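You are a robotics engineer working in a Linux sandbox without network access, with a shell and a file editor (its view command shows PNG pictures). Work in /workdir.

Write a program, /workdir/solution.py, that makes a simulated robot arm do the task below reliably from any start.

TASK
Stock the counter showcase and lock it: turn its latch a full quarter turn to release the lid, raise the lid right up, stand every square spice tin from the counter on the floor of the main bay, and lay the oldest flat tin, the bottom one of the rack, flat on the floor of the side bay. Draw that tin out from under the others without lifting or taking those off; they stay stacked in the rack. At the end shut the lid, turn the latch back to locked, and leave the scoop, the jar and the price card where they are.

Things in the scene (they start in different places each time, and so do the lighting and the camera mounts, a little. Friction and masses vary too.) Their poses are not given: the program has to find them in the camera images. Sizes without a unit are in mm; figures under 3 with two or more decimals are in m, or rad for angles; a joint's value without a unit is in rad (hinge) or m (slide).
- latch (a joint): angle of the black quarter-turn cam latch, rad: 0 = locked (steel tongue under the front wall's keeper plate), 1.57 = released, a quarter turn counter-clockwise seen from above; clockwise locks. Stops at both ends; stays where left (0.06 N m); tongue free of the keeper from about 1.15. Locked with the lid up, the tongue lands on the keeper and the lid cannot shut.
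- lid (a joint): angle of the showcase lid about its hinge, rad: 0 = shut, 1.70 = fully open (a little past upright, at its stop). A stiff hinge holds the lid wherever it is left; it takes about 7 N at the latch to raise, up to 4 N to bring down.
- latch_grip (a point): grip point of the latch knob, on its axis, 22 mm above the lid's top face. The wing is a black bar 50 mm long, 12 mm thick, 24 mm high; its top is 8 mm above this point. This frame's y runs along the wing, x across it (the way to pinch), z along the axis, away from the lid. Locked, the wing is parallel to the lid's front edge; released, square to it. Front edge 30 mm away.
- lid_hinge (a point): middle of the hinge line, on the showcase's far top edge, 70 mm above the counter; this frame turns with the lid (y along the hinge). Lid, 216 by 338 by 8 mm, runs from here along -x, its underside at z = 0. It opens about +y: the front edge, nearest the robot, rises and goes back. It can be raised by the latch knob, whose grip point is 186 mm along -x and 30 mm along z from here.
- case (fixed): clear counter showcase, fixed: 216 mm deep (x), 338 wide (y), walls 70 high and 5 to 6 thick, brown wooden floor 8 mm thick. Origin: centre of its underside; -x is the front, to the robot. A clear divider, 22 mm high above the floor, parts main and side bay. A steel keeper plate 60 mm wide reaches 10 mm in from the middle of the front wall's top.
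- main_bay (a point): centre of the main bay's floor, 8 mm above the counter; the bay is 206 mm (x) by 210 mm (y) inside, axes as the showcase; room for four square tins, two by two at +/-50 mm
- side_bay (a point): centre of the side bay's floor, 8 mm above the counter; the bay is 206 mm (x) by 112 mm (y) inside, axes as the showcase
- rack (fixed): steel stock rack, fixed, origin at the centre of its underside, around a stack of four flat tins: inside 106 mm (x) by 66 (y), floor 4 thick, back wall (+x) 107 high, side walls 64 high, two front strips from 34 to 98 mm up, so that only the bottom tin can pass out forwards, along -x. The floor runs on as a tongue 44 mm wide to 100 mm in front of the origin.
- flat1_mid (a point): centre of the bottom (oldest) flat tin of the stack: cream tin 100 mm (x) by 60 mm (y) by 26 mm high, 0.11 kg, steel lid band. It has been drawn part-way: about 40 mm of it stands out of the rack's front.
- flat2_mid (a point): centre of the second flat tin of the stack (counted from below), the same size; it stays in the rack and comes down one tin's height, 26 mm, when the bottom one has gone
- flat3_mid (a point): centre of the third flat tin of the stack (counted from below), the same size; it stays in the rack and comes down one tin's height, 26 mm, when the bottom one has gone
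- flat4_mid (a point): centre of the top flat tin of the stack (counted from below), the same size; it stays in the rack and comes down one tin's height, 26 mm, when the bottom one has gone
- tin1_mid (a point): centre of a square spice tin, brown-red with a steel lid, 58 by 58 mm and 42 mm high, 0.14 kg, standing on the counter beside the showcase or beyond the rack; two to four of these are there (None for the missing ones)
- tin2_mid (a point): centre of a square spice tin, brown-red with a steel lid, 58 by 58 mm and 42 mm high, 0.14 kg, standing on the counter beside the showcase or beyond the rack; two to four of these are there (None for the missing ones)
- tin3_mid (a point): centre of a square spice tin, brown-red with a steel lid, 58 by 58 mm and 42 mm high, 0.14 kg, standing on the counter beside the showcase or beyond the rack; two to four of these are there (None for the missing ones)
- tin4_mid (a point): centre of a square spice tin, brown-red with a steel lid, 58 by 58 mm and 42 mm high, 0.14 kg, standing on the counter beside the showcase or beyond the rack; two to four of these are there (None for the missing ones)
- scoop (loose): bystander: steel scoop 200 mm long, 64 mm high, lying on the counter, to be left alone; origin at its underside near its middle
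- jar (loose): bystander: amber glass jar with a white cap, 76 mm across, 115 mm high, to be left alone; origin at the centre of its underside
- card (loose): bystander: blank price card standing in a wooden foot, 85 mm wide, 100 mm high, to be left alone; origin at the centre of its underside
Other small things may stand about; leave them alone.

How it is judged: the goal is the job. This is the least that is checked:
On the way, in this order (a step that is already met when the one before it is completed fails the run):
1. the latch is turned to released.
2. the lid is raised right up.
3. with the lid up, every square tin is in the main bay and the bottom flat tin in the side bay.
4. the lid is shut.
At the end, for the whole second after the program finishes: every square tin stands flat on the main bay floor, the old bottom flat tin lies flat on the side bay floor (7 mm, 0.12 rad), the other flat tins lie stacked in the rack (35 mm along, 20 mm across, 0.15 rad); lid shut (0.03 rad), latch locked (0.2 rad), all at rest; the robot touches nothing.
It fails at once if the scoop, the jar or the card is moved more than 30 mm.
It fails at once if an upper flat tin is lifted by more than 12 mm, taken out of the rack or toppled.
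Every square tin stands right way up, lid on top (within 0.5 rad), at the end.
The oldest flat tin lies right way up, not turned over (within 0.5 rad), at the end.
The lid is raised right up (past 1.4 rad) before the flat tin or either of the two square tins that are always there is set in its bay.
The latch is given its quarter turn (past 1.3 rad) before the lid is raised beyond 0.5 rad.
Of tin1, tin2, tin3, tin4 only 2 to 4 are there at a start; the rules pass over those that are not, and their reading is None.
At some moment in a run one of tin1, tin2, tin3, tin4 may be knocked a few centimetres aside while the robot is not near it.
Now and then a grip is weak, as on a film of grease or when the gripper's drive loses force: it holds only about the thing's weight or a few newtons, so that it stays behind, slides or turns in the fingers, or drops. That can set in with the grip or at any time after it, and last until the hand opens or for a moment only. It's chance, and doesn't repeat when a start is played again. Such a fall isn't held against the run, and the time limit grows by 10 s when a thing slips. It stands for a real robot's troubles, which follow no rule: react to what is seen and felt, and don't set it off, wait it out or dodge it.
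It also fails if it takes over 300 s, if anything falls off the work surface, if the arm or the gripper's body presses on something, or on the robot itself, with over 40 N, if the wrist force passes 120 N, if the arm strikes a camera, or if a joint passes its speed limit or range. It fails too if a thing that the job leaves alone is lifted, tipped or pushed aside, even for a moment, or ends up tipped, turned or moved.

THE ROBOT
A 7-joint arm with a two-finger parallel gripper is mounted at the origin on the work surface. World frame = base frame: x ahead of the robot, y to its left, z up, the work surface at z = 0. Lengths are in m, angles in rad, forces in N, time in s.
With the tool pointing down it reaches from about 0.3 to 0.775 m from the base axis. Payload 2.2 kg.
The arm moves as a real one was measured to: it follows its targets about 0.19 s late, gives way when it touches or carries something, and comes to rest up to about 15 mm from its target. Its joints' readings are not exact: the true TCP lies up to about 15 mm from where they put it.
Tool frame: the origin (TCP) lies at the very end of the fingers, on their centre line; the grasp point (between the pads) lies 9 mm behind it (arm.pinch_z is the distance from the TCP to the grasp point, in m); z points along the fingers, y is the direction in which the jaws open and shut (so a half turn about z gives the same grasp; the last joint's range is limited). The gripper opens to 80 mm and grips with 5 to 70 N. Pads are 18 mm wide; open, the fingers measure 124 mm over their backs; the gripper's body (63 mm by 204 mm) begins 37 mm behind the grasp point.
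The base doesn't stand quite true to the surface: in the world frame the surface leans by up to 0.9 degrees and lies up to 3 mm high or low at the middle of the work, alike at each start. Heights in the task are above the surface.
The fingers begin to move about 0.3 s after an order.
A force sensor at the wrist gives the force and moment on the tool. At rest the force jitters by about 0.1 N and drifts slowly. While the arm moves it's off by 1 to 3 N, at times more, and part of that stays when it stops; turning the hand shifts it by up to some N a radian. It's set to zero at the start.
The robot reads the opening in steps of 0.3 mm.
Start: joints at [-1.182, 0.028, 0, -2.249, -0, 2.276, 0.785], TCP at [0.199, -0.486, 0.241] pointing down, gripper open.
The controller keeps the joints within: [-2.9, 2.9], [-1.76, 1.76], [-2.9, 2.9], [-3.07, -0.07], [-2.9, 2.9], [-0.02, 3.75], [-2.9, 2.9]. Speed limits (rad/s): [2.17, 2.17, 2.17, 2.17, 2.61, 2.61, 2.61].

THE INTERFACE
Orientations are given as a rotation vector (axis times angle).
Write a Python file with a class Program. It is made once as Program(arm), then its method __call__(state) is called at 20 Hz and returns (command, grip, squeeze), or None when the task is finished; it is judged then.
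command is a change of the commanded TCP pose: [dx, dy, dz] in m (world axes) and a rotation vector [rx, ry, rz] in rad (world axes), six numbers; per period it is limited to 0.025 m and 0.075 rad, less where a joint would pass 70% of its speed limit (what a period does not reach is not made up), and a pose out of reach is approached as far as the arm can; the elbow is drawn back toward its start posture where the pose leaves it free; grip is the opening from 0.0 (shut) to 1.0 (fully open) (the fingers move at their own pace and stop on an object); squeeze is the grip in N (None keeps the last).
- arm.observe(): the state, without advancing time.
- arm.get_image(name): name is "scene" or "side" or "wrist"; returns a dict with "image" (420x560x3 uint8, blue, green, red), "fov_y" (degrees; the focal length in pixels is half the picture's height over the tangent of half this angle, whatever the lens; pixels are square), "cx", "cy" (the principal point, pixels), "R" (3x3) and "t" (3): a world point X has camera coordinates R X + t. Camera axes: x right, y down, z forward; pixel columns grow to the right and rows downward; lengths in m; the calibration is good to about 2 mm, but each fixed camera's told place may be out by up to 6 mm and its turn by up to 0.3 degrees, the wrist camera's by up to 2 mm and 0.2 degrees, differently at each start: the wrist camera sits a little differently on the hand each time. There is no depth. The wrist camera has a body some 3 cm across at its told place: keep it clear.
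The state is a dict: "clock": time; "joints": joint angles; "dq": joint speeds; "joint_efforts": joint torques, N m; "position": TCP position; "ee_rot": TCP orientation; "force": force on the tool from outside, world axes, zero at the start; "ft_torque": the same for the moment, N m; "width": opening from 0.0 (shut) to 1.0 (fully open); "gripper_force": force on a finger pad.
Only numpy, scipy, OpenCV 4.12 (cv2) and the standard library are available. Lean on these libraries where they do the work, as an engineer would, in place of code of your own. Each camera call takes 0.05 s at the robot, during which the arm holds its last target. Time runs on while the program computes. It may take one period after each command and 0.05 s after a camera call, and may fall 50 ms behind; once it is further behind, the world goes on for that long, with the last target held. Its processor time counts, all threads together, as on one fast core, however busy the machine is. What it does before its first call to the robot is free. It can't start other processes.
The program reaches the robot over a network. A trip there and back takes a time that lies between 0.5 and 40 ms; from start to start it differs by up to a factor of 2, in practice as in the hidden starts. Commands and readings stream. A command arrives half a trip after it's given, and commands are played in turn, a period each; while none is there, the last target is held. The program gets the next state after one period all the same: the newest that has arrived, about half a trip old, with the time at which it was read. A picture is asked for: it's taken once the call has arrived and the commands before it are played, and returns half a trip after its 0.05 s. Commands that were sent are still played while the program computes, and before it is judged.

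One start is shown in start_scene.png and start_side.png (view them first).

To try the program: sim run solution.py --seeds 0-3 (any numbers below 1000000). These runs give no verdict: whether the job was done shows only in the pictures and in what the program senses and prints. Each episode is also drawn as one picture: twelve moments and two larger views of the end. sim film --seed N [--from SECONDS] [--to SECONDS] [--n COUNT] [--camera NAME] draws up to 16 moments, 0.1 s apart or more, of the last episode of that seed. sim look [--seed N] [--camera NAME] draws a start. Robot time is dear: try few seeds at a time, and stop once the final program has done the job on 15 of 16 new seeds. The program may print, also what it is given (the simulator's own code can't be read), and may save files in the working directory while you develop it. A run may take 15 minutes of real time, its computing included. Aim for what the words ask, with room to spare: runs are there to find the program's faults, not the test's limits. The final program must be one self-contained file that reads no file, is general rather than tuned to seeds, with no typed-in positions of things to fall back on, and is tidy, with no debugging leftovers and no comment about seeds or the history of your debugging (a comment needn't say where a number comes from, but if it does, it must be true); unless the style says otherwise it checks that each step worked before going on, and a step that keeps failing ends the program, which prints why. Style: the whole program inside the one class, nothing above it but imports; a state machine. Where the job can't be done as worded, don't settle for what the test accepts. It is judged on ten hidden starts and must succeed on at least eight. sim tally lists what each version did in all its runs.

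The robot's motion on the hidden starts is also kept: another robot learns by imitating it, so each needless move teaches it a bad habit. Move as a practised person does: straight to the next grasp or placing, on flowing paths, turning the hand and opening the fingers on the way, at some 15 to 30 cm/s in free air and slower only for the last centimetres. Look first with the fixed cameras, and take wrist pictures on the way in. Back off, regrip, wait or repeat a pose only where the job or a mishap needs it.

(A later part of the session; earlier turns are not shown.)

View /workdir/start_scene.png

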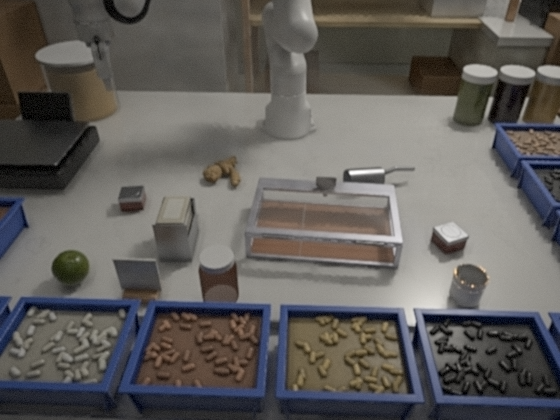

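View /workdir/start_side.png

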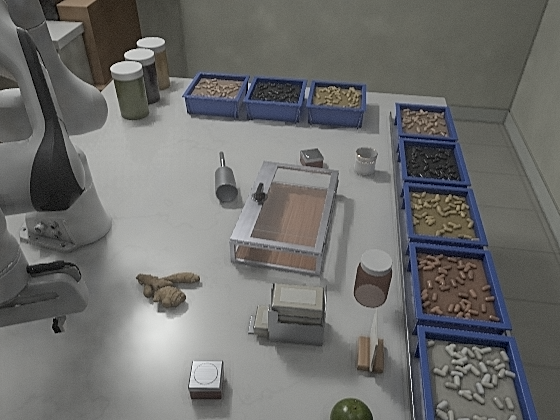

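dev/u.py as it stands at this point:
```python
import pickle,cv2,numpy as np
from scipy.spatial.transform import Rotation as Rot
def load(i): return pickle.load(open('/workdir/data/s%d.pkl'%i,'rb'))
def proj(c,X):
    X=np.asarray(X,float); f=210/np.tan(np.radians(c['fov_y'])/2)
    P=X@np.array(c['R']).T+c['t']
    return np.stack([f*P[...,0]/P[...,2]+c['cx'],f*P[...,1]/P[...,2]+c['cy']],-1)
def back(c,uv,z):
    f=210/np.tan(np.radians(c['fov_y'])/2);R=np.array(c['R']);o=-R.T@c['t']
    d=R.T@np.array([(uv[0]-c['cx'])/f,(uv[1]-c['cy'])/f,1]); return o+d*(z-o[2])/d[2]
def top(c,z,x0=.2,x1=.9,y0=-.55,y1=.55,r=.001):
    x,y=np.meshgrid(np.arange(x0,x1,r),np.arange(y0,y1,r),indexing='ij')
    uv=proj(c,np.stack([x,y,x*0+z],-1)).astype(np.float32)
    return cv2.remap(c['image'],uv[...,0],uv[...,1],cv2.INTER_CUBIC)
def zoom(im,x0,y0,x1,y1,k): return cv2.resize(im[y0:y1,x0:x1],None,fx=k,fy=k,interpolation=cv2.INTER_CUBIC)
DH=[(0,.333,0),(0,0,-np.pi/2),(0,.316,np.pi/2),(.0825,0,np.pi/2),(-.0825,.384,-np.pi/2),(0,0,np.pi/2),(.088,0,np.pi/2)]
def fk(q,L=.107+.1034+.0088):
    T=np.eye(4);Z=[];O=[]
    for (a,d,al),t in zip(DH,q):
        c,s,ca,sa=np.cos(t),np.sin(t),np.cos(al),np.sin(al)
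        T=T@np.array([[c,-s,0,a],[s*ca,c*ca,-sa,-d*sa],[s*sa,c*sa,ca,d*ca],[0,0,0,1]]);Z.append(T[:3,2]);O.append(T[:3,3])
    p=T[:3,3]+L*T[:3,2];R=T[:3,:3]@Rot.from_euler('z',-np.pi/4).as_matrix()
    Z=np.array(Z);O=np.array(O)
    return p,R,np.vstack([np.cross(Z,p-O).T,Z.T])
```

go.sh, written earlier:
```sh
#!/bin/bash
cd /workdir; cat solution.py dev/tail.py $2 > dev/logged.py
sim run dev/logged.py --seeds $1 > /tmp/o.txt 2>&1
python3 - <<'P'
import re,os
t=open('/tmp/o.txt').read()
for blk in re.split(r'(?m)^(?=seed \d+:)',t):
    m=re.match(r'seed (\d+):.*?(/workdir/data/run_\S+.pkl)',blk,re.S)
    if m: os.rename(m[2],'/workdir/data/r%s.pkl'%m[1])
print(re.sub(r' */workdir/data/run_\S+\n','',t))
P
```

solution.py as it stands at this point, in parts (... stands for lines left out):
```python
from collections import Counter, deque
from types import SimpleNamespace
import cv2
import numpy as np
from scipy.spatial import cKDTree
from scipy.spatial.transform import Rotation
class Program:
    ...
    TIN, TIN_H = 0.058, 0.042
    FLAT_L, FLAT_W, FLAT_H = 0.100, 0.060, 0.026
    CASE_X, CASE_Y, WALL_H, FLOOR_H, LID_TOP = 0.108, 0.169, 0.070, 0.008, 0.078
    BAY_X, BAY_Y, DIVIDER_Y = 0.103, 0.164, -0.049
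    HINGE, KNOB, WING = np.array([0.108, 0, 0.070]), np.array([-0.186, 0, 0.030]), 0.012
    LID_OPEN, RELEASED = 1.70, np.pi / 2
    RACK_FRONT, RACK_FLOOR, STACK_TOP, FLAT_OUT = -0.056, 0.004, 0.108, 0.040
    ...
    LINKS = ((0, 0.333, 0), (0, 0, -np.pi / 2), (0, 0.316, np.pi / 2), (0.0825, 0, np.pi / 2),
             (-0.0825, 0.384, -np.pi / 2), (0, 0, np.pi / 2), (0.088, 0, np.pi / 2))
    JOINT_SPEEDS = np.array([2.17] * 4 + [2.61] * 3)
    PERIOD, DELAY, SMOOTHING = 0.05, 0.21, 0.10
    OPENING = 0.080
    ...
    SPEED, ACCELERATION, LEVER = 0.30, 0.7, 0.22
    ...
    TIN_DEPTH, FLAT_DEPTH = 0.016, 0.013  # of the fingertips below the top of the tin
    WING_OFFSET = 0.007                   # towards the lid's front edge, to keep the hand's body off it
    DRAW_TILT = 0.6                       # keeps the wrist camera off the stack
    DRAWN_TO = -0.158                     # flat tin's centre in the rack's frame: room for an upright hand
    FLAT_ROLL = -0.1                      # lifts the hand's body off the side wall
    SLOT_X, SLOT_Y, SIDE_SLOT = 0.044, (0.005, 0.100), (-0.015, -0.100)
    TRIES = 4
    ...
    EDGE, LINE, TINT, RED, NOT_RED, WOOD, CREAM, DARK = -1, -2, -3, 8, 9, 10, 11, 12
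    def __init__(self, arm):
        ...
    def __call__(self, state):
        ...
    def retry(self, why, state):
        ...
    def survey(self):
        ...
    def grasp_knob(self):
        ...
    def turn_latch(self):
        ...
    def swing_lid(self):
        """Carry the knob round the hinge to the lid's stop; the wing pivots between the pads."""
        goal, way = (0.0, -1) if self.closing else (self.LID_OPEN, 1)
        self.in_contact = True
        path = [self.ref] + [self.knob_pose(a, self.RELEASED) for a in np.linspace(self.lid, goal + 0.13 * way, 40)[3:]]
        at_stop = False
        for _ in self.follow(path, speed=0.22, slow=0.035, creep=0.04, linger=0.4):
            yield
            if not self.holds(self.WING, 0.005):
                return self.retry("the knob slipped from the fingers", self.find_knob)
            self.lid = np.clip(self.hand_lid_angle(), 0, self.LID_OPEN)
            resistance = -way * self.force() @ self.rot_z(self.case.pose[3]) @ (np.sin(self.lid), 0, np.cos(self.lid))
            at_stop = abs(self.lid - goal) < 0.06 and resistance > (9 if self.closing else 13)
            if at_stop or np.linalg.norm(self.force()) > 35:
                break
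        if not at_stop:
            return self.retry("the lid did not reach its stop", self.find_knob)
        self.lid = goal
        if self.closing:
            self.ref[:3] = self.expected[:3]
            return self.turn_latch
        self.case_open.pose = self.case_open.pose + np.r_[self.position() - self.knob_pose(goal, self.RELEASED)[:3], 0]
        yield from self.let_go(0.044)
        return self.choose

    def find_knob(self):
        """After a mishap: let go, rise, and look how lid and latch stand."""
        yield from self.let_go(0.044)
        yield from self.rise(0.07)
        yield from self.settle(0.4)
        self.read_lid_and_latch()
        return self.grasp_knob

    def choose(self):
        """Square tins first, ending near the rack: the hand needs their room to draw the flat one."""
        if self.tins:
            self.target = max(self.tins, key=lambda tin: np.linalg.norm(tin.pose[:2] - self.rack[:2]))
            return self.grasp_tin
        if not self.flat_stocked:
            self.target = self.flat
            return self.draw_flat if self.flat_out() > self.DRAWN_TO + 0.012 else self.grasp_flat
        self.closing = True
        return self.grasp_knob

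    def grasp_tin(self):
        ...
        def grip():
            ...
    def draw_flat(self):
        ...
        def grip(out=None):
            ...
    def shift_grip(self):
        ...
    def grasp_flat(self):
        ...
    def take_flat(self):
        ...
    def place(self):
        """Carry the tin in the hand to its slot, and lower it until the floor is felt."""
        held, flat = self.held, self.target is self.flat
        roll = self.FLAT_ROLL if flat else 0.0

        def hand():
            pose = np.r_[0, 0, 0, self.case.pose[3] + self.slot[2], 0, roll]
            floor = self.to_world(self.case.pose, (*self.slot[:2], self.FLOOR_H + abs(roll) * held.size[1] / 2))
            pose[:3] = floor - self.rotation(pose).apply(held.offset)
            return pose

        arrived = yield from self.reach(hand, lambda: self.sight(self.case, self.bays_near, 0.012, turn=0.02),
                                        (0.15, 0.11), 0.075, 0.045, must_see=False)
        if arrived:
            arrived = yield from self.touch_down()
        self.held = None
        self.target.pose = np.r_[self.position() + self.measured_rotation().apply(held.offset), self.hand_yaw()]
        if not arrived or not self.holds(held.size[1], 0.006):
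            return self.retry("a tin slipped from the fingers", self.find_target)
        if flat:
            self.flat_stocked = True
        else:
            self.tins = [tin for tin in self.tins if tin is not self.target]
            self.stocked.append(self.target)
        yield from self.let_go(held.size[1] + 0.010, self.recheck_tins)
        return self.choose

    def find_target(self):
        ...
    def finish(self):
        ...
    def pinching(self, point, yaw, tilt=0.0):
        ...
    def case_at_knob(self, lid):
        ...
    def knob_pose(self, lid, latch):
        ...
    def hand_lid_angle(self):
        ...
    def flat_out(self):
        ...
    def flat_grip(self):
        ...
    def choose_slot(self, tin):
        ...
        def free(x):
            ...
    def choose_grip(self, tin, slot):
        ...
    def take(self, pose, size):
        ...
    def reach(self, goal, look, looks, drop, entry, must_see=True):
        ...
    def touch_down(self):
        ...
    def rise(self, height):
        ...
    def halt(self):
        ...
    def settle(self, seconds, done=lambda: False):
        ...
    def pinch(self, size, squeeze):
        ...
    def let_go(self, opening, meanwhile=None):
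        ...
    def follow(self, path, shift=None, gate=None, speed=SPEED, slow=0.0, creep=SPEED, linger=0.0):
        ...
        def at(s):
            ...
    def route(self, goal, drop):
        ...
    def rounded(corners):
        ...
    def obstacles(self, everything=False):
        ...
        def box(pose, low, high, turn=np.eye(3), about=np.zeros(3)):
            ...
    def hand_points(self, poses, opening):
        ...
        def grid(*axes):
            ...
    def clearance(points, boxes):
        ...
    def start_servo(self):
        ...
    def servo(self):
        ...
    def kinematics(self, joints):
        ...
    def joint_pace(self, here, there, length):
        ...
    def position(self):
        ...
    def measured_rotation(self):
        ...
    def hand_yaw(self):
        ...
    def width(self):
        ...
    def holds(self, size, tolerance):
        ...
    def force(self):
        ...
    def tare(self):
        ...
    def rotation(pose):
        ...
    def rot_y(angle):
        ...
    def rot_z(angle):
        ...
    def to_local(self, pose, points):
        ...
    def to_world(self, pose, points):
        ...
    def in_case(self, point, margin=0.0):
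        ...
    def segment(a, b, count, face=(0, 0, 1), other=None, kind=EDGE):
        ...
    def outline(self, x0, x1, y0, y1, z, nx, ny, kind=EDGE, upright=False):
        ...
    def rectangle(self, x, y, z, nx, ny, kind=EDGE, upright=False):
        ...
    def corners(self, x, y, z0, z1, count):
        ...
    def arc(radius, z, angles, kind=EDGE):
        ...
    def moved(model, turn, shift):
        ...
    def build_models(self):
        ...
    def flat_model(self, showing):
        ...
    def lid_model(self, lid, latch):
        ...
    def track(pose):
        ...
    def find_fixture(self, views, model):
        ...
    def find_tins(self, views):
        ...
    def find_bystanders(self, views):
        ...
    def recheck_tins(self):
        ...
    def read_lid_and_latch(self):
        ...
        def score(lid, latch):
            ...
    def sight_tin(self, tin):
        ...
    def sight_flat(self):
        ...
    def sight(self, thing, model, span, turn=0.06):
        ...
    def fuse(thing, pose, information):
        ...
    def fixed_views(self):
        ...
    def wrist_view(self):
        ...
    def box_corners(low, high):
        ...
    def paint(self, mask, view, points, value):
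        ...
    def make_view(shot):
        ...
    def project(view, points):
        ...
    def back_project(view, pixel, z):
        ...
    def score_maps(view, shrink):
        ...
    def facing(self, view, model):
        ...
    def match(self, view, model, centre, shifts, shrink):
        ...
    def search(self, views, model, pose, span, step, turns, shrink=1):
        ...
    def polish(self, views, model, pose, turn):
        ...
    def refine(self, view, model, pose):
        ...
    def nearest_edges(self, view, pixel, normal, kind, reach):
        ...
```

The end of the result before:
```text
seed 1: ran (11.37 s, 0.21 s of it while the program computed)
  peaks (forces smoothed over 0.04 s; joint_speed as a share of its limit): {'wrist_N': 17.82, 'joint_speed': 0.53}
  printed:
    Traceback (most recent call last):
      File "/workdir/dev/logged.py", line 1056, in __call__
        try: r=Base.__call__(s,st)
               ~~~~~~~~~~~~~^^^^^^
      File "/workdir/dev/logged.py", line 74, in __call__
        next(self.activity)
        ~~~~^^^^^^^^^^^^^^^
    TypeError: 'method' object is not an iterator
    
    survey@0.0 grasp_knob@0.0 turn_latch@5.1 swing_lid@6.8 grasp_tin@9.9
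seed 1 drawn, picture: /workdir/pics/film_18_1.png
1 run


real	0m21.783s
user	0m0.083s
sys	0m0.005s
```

```bash
cd /workdir; sed -i 's/return self.choose$/return self.next_job()/; s/def choose(self)/def next_job(self)/' solution.py; time dev/go.sh 1; cat > dev/show.py <<'E'
from u import *
import sys
np.set_printoptions(precision=1,suppress=True,linewidth=220,floatmode='fixed')
L=pickle.load(open('/workdir/data/r%s.pkl'%sys.argv[1],'rb'));a,b=float(sys.argv[2]),float(sys.argv[3]);k=int(sys.argv[4]) if len(sys.argv)>4 else 3
for t in L['ticks'][::k]:
    s=t['st']
    if a<=s['clock']<=b: print('%.2f %-10s'%(s['clock'],t['name']),s['position']*1000,'%.2f %.2f'%tuple(t['ref'][3:5]),'e',t['err'][:3]*1000,'%.3f'%np.linalg.norm(t['err'][3:]),'F',t['F'],'w%.1f g%.0f'%(s['width']*80,s['gripper_force']),'C'*bool(t['contact']),'q5 %.2f q7 %.2f'%tuple(s['joints'][[4,6]]),'lid%.2f'%t['lid'] if 'lid' in t['name'] else '')
E
cd dev; python3 show.py 1 0 200 4
```

```text
seed 1: ran (21.13 s, 0.4 s of it while the program computed)
  peaks (forces smoothed over 0.04 s; joint_speed as a share of its limit): {'wrist_N': 18.19, 'joint_speed': 0.58}
  printed:
    17.9 s: a tin slipped from the fingers; trying again.
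    survey@0.0 grasp_knob@0.0 turn_latch@5.2 swing_lid@6.9 grasp_tin@9.8 place@14.2 find_target@17.9 end@19.6
seed 1 drawn, picture: /workdir/pics/film_19_1.png
1 run

0.00 survey     [ 199.2 -486.1  242.0] -1.18 0.00 e [0.0 0.0 0.0] 0.002 F [0.0 0.0 0.0] w80.0 g0  q5 0.00 q7 0.79 
0.78 grasp_knob [ 199.2 -486.1  242.0] -1.19 0.00 e [ 1.2  2.8 -0.2] 0.002 F [-0.0  0.0 -0.1] w80.0 g0  q5 -0.00 q7 0.79 
0.97 grasp_knob [ 201.9 -483.5  240.7] -1.21 0.00 e [0.5 4.9 0.7] 0.007 F [ 0.0 -0.6  0.1] w80.0 g0  q5 -0.00 q7 0.79 
1.18 grasp_knob [ 216.6 -458.4  234.5] -1.23 0.00 e [-2.4  7.6  4.8] 0.024 F [-0.5 -0.2 -0.7] w63.6 g0  q5 0.00 q7 0.84 
1.38 grasp_knob [ 243.6 -407.4  230.5] -1.26 0.00 e [-8.6  5.5  5.1] 0.036 F [0.8 0.6 0.2] w45.8 g0  q5 0.00 q7 0.96 
1.57 grasp_knob [ 269.6 -347.6  228.4] -1.29 0.00 e [-11.6   0.0   3.1] 0.037 F [-0.3  0.6 -0.7] w44.0 g0  q5 0.03 q7 1.08 
1.77 grasp_knob [ 291.2 -289.5  225.5] -1.31 0.00 e [-9.9 -3.1  1.9] 0.035 F [-0.3  0.1 -0.0] w44.0 g0  q5 0.07 q7 1.21 
1.98 grasp_knob [ 312.5 -232.6  222.0] -1.34 0.00 e [-7.8 -4.9  1.2] 0.032 F [-0.1  0.0 -0.1] w44.0 g0  q5 0.12 q7 1.34 
2.17 grasp_knob [ 333.9 -176.4  218.7] -1.37 0.00 e [-5.9 -6.0  0.4] 0.027 F [ 0.7  0.5 -0.2] w44.0 g0  q5 0.16 q7 1.49 
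2.38 grasp_knob [ 355.1 -121.0  215.6] -1.39 0.00 e [-3.7 -6.3 -0.7] 0.022 F [-0.2  0.0  0.1] w44.0 g0  q5 0.20 q7 1.65 
2.58 grasp_knob [372.6 -67.1 213.0] -1.42 0.00 e [ 2.2 -5.1 -2.3] 0.019 F [-0.2  0.5 -0.4] w44.0 g0  q5 0.22 q7 1.82 
2.77 grasp_knob [390.5 -13.6 210.8] -1.44 0.00 e [ 7.7 -3.5 -4.5] 0.026 F [-0.5  0.0  0.4] w44.0 g0  q5 0.23 q7 1.99 
3.07 grasp_knob [416.1  52.1 203.5] -1.46 0.00 e [12.5  4.7 -9.3] 0.017 F [-0.5 -0.9  0.1] w44.0 g0  q5 0.20 q7 2.21 
3.36 grasp_knob [436.9 101.1 182.4] -1.48 0.00 e [11.7  5.5 -9.0] 0.020 F [-0.9  0.2 -0.5] w44.0 g0  q5 0.06 q7 2.44 
3.65 grasp_knob [449.9 121.1 158.5] -1.47 0.00 e [ 6.6 -1.5 -9.4] 0.010 F [-0.4 -0.1 -0.4] w44.0 g0  q5 -0.05 q7 2.57 
3.85 grasp_knob [456.0 119.1 137.5] -1.47 0.00 e [ 3.2  0.6 -4.0] 0.009 F [ 0.1 -0.4 -0.1] w44.0 g0  q5 -0.13 q7 2.61 
4.05 grasp_knob [459.5 118.3 119.0] -1.47 0.00 e [1.4 1.0 4.8] 0.013 F [-0.3 -0.4 -0.2] w44.0 g0  q5 -0.16 q7 2.63 
4.25 grasp_knob [462.6 119.4 110.2] -1.47 0.00 e [-1.1 -0.2  4.1] 0.011 F [-0.1 -1.0  0.2] w44.0 g0  q5 -0.18 q7 2.63 
4.45 grasp_knob [462.8 120.5 100.1] -1.47 0.00 e [-1.1 -1.4  2.0] 0.007 F [-0.4 -0.9  0.2] w44.0 g0  q5 -0.19 q7 2.65 
4.65 grasp_knob [462.5 120.6  95.3] -1.47 0.00 e [-0.7 -1.5  2.6] 0.006 F [-0.2 -1.0  0.3] w44.0 g0  q5 -0.20 q7 2.65 
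4.85 grasp_knob [463.5 120.2  94.9] -1.47 0.00 e [-1.7 -1.2  2.5] 0.004 F [ 0.1 -0.5  0.5] w32.4 g0 C q5 -0.20 q7 2.65 
5.05 grasp_knob [459.7 119.6  94.7] -1.47 0.00 e [ 2.1 -0.6  2.6] 0.015 F [-12.4  -0.9   8.6] w12.8 g6 C q5 -0.20 q7 2.65 
5.25 turn_latch [459.1 119.7  94.7] -1.44 0.00 e [ 2.6 -0.6  2.6] 0.017 F [-6.1 -1.3  5.0] w12.1 g30 C q5 -0.19 q7 2.65 
5.45 turn_latch [459.1 119.7  94.7] -1.30 0.00 e [ 2.5 -0.6  2.6] 0.018 F [-5.2 -1.6  4.5] w12.1 g30 C q5 -0.19 q7 2.64 
5.65 turn_latch [458.6 119.6  94.7] -1.05 0.00 e [ 2.4 -0.7  2.6] 0.021 F [-8.9 -2.1  6.3] w12.1 g30 C q5 -0.18 q7 2.55 
5.85 turn_latch [457.1 119.2  94.7] -0.77 0.00 e [ 2.6 -0.7  2.6] 0.024 F [-9.0 -2.1  6.5] w12.1 g30 C q5 -0.18 q7 2.35 
6.05 turn_latch [455.3 118.2  94.7] -0.50 0.00 e [ 2.8 -0.7  2.6] 0.028 F [-8.2 -2.9  6.7] w12.1 g30 C q5 -0.18 q7 2.09 
6.25 turn_latch [453.8 116.7  94.7] -0.23 0.00 e [ 3.0 -0.5  2.6] 0.029 F [-8.5 -1.8  6.5] w12.1 g30 C q5 -0.18 q7 1.82 
6.45 turn_latch [452.7 114.8  94.7] 0.02 0.00 e [ 3.2 -0.4  2.6] 0.031 F [-8.1 -2.2  5.0] w11.8 g30 C q5 -0.18 q7 1.54 
6.65 turn_latch [452.2 112.9  94.6] 0.14 0.00 e [ 3.4 -0.2  2.6] 0.034 F [-8.8 -2.0  5.6] w11.8 g30 C q5 -0.18 q7 1.28 
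6.85 turn_latch [452.1 111.6  94.6] 0.15 0.00 e [ 3.4 -0.1  2.6] 0.035 F [-8.5 -2.5  5.2] w11.8 g30 C q5 -0.18 q7 1.11 
7.05 swing_lid  [452.2 111.1  94.6] 0.12 0.00 e [3.4 0.0 2.6] 0.033 F [-8.1 -1.4  4.4] w11.8 g30 C q5 -0.18 q7 1.05 lid0.00
7.25 swing_lid  [452.4 111.2  95.3] 0.10 0.00 e [ 5.2  0.2 11.1] 0.031 F [-8.3 -1.6 -4.0] w11.8 g30 C q5 -0.17 q7 1.05 lid0.00
7.45 swing_lid  [454.7 111.0 109.9] 0.10 0.00 e [12.2  1.6 27.0] 0.037 F [-9.8 -0.8 -7.0] w11.8 g30 C q5 -0.12 q7 1.02 lid0.06
7.65 swing_lid  [466.5 110.9 145.4] 0.10 0.00 e [19.8  3.7 28.8] 0.060 F [-14.8  -3.2  -3.5] w11.8 g30 C q5 -0.08 q7 0.99 lid0.25
7.85 swing_lid  [493.5 112.1 189.8] 0.10 0.00 e [20.5  5.4 17.7] 0.052 F [-12.7  -2.4  -1.0] w11.8 g30 C q5 -0.07 q7 0.98 lid0.51
8.05 swing_lid  [532.4 114.4 227.6] 0.10 0.00 e [16.2  6.6  6.3] 0.032 F [-6.6 -2.1 -4.5] w11.8 g30 C q5 -0.07 q7 0.97 lid0.79
8.25 swing_lid  [571.2 116.9 249.6] 0.10 0.00 e [16.9  8.2  2.2] 0.024 F [-7.1 -3.9 -2.0] w11.8 g30 C q5 -0.07 q7 0.95 lid1.02
8.45 swing_lid  [613.6 119.9 262.2] 0.10 0.00 e [17.0  9.6 -1.6] 0.021 F [-5.4 -4.2 -0.5] w11.8 g30 C q5 -0.08 q7 0.95 lid1.24
8.65 swing_lid  [655.8 123.2 264.8] 0.10 0.00 e [14.4 10.4 -4.6] 0.021 F [-4.6 -4.3  2.5] w11.8 g30 C q5 -0.09 q7 0.94 lid1.45
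8.85 swing_lid  [683.2 125.6 261.6] 0.10 0.00 e [ 7.0 10.1 -4.1] 0.023 F [-2.9 -4.8  3.9] w11.8 g30 C q5 -0.10 q7 0.94 lid1.59
9.05 swing_lid  [695.4 126.6 258.9] 0.10 0.00 e [ 4.4 10.1 -3.7] 0.024 F [-2.9 -4.7  3.1] w11.8 g30 C q5 -0.10 q7 0.94 lid1.66
9.25 swing_lid  [698.6 126.7 257.9] 0.10 0.00 e [ 9.0 10.8 -5.0] 0.025 F [-10.1  -5.5   2.7] w11.8 g30 C q5 -0.10 q7 0.93 lid1.67
9.45 swing_lid  [698.6 126.4 257.7] 0.10 0.00 e [-0.0  0.3  0.3] 0.036 F [-14.8  -4.8   6.0] w11.8 g30 C q5 -0.10 q7 0.93 lid1.70
9.65 swing_lid  [698.6 126.3 257.7] 0.10 0.00 e [0.0 0.3 0.3] 0.036 F [-11.4  -3.4   6.0] w11.8 g8 C q5 -0.10 q7 0.93 lid1.70
9.85 grasp_tin  [704.0 129.7 256.4] 0.10 0.00 e [-5.4 -3.1  1.5] 0.025 F [0.0 0.4 0.3] w28.2 g0  q5 -0.09 q7 0.93 
10.05 grasp_tin  [704.7 130.9 255.3] 0.10 0.00 e [-6.1 -4.3  3.2] 0.023 F [0.1 0.3 0.1] w43.2 g0  q5 -0.08 q7 0.92 
10.25 grasp_tin  [709.4 131.0 264.8] 0.11 0.00 e [-10.8  -4.3   8.5] 0.021 F [ 0.4 -0.0 -0.4] w46.8 g0  q5 -0.07 q7 0.91 
10.45 grasp_tin  [709.5 129.2 298.7] 0.16 0.00 e [-11.4  -2.4   7.5] 0.023 F [0.1 0.1 1.4] w65.4 g0  q5 -0.06 q7 0.90 
10.65 grasp_tin  [697.9 134.8 327.6] 0.25 0.00 e [-17.4  -1.4  -2.5] 0.030 F [ 0.5 -0.1  0.7] w79.5 g0  q5 -0.05 q7 0.87 
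10.85 grasp_tin  [659.1 154.8 325.5] 0.38 0.00 e [-20.7  -5.7  -3.5] 0.005 F [-0.7  0.8  0.5] w80.0 g0  q5 -0.04 q7 0.82 
11.05 grasp_tin  [608.1 182.8 306.3] 0.54 0.00 e [-18.2 -10.6  -0.8] 0.010 F [-1.0 -0.0  0.2] w80.0 g0  q5 -0.03 q7 0.77 
11.25 grasp_tin  [559.3 216.4 280.0] 0.72 0.00 e [ -9.5 -10.8   1.2] 0.012 F [ 0.3  0.4 -0.0] w80.0 g0  q5 -0.03 q7 0.70 
11.45 grasp_tin  [521.6 254.7 250.9] 0.90 0.00 e [-1.7 -9.4  2.2] 0.011 F [ 0.3 -0.2 -0.6] w80.0 g0  q5 -0.03 q7 0.62 
11.65 grasp_tin  [492.2 294.2 225.2] 1.07 0.00 e [ 5.4 -5.8 -1.9] 0.016 F [-0.1 -0.5  0.2] w80.0 g0  q5 -0.03 q7 0.53 
11.85 grasp_tin  [471.4 334.3 197.4] 1.22 0.00 e [ 8.1 -2.1 -5.5] 0.016 F [-0.3  0.2  1.0] w80.0 g0  q5 -0.06 q7 0.45 
12.25 grasp_tin  [446.0 387.9 141.7] 1.22 0.00 e [10.6  7.7 -8.6] 0.022 F [-0.2  0.4 -0.2] w80.0 g0  q5 -0.12 q7 0.37 
12.45 grasp_tin  [447.7 397.2 125.5] 1.20 0.00 e [ 8.2  5.5 -8.2] 0.014 F [-0.0  0.2  0.8] w80.0 g0  q5 -0.14 q7 0.37 
12.74 grasp_tin  [453.5 398.9  78.8] 1.19 0.00 e [ 4.3  4.5 -4.3] 0.026 F [-0.5 -0.9 -0.3] w80.0 g0  q5 -0.15 q7 0.38 
12.94 grasp_tin  [456.2 400.1  59.6] 1.19 0.00 e [1.8 3.4 3.3] 0.022 F [ 0.4 -0.1 -0.9] w80.0 g0  q5 -0.15 q7 0.38 
13.14 grasp_tin  [458.5 402.8  55.2] 1.19 0.00 e [-0.5  0.7  4.3] 0.015 F [ 0.0  0.0 -0.3] w80.0 g0  q5 -0.15 q7 0.40 
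13.34 grasp_tin  [459.8 404.5  53.0] 1.19 0.00 e [-1.7 -1.0 -1.8] 0.010 F [ 0.4 -0.1 -0.1] w80.0 g0  q5 -0.15 q7 0.41 
13.54 grasp_tin  [459.0 404.0  41.8] 1.19 0.00 e [-0.9 -0.5 -2.4] 0.011 F [-0.1 -0.2 -0.7] w80.0 g0  q5 -0.15 q7 0.41 
13.74 grasp_tin  [459.0 403.1  34.5] 1.19 0.00 e [-0.9  0.4  1.2] 0.013 F [ 0.2 -0.3 -0.7] w80.0 g0  q5 -0.15 q7 0.41 
13.94 grasp_tin  [459.5 403.5  34.3] 1.19 0.00 e [-1.4 -0.0  0.9] 0.010 F [ 0.0 -0.1 -0.9] w68.4 g0 C q5 -0.14 q7 0.41 
14.14 grasp_tin  [459.5 404.2  34.5] 1.19 0.00 e [-1.4 -0.7  0.6] 0.012 F [-0.4 -0.3 -0.1] w57.6 g40 C q5 -0.13 q7 0.41 
14.34 place      [459.6 404.4  34.5] 1.19 0.00 e [-1.5 -0.9  0.6] 0.015 F [-0.2 -0.2 -0.2] w57.6 g40  q5 -0.12 q7 0.41 
14.54 place      [460.1 405.8  36.1] 1.24 0.00 e [-2.0 -2.3  8.3] 0.017 F [-0.0  0.2 -1.5] w57.6 g40  q5 -0.11 q7 0.41 
14.74 place      [465.5 409.0  60.2] 1.47 0.00 e [-6.4 -7.1 17.4] 0.020 F [-0.4  0.0 -0.1] w57.6 g40  q5 -0.10 q7 0.37 
14.94 place      [477.8 399.8 104.5] 1.72 0.00 e [ -9.6 -12.2   5.7] 0.026 F [-0.5 -0.0  0.5] w57.6 g40  q5 -0.10 q7 0.18 
15.14 place      [492.9 373.1 125.6] 1.98 0.00 e [-11.2  -6.7  -1.6] 0.028 F [ 0.0 -0.5 -0.0] w57.6 g40  q5 -0.10 q7 -0.10 
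15.34 place      [504.6 345.7 126.5] 2.23 0.00 e [-8.8 -1.5  2.9] 0.023 F [ 0.0 -0.5 -0.8] w57.6 g40  q5 -0.10 q7 -0.40 
15.54 place      [515.3 323.0 127.4] 2.49 0.00 e [-5.3 -1.0  5.9] 0.019 F [-0.5  0.2 -0.2] w57.6 g40  q5 -0.10 q7 -0.70 
15.74 place      [526.9 301.2 132.3] 2.75 0.00 e [-2.7 -1.5  4.8] 0.020 F [-0.0  0.6 -0.3] w57.6 g40  q5 -0.10 q7 -1.00 
16.03 place      [542.6 270.0 139.1] 3.00 0.00 e [ 2.4 -3.1  0.7] 0.067 F [-0.4 -0.7  0.3] w57.6 g40  q5 -0.10 q7 -1.38 
16.23 place      [549.8 254.1 138.6] 3.20 0.00 e [ 4.3 -1.5 -3.4] 0.016 F [0.1 0.7 0.2] w57.6 g40  q5 -0.12 q7 -1.60 
16.52 place      [559.6 219.8 120.8] 3.24 0.00 e [ 10.7   7.2 -12.6] 0.019 F [ 0.1 -1.2 -0.3] w57.6 g40  q5 -0.14 q7 -1.93 
16.73 place      [560.3 216.5  96.9] 3.24 0.00 e [13.5  6.1 -8.7] 0.027 F [-0.2  0.4 -0.2] w57.6 g40  q5 -0.16 q7 -1.98 
16.93 place      [564.0 217.1  75.7] 3.25 0.00 e [11.7  3.8 -1.0] 0.027 F [ 0.2 -0.3 -0.8] w57.6 g40  q5 -0.16 q7 -2.00 
17.12 place      [570.5 218.3  68.3] 3.25 0.00 e [6.1 2.0 3.0] 0.020 F [-0.1  0.0 -0.5] w57.6 g40  q5 -0.16 q7 -2.00 
17.32 place      [576.6 219.8  70.0] 3.25 0.00 e [0.2 0.3 0.8] 0.015 F [ 0.1 -0.3 -0.8] w57.6 g40  q5 -0.16 q7 -2.00 
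17.52 place      [579.7 220.2  70.5] 3.25 0.00 e [-2.9 -0.1 -2.4] 0.019 F [ 0.3 -0.3  0.6] w57.6 g40  q5 -0.16 q7 -2.00 
17.73 place      [579.2 219.6  56.4] 3.25 0.00 e [-2.3  0.5 -4.0] 0.019 F [ 0.4  0.8 -0.2] w57.6 g40  q5 -0.16 q7 -2.00 
17.93 find_target [578.2 219.5  43.6] 3.25 0.00 e [-0.4 -0.3  3.7] 0.012 F [ 0.0 -0.3  3.3] w57.3 g40  q5 -0.15 q7 -2.00 
18.12 find_target [580.4 220.6  44.6] 3.25 0.00 e [-2.6 -1.3  2.7] 0.010 F [ 0.1 -0.3 -0.0] w57.3 g40  q5 -0.14 q7 -2.00 
18.32 find_target [581.6 220.6  45.4] 3.25 0.00 e [-3.9 -1.4  1.9] 0.013 F [ 0.0 -0.4  1.7] w64.4 g0  q5 -0.12 q7 -2.01 
18.52 find_target [582.6 220.9  46.0] 3.25 0.00 e [-4.8 -1.7  1.3] 0.014 F [-0.2 -0.3  1.8] w79.2 g0  q5 -0.11 q7 -2.02 
18.73 find_target [583.4 221.6  48.7] 3.25 0.00 e [-5.6 -2.3  3.6] 0.016 F [ 0.0 -0.7  0.8] w80.0 g0  q5 -0.10 q7 -2.03 
18.93 find_target [584.7 221.9  71.8] 3.25 0.00 e [-6.9 -2.7  7.7] 0.010 F [ 0.0 -0.1  0.5] w80.0 g0  q5 -0.09 q7 -2.04 
19.12 find_target [585.9 221.7 120.0] 3.25 0.00 e [-8.1 -2.5  0.1] 0.007 F [-0.3 -1.1  1.4] w80.0 g0  q5 -0.08 q7 -2.05 
19.32 find_target [585.2 221.8 152.5] 3.25 0.00 e [ -7.4  -2.6 -10.6] 0.013 F [ 0.2 -0.6  2.8] w80.0 g0  q5 -0.07 q7 -2.05 
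19.52 find_target [581.2 220.5 153.0] 3.25 0.00 e [-3.4 -1.3 -6.4] 0.007 F [ 0.0 -0.7  1.4] w80.0 g0  q5 -0.06 q7 -2.06 

real	0m25.491s
user	0m0.075s
sys	0m0.024s
```

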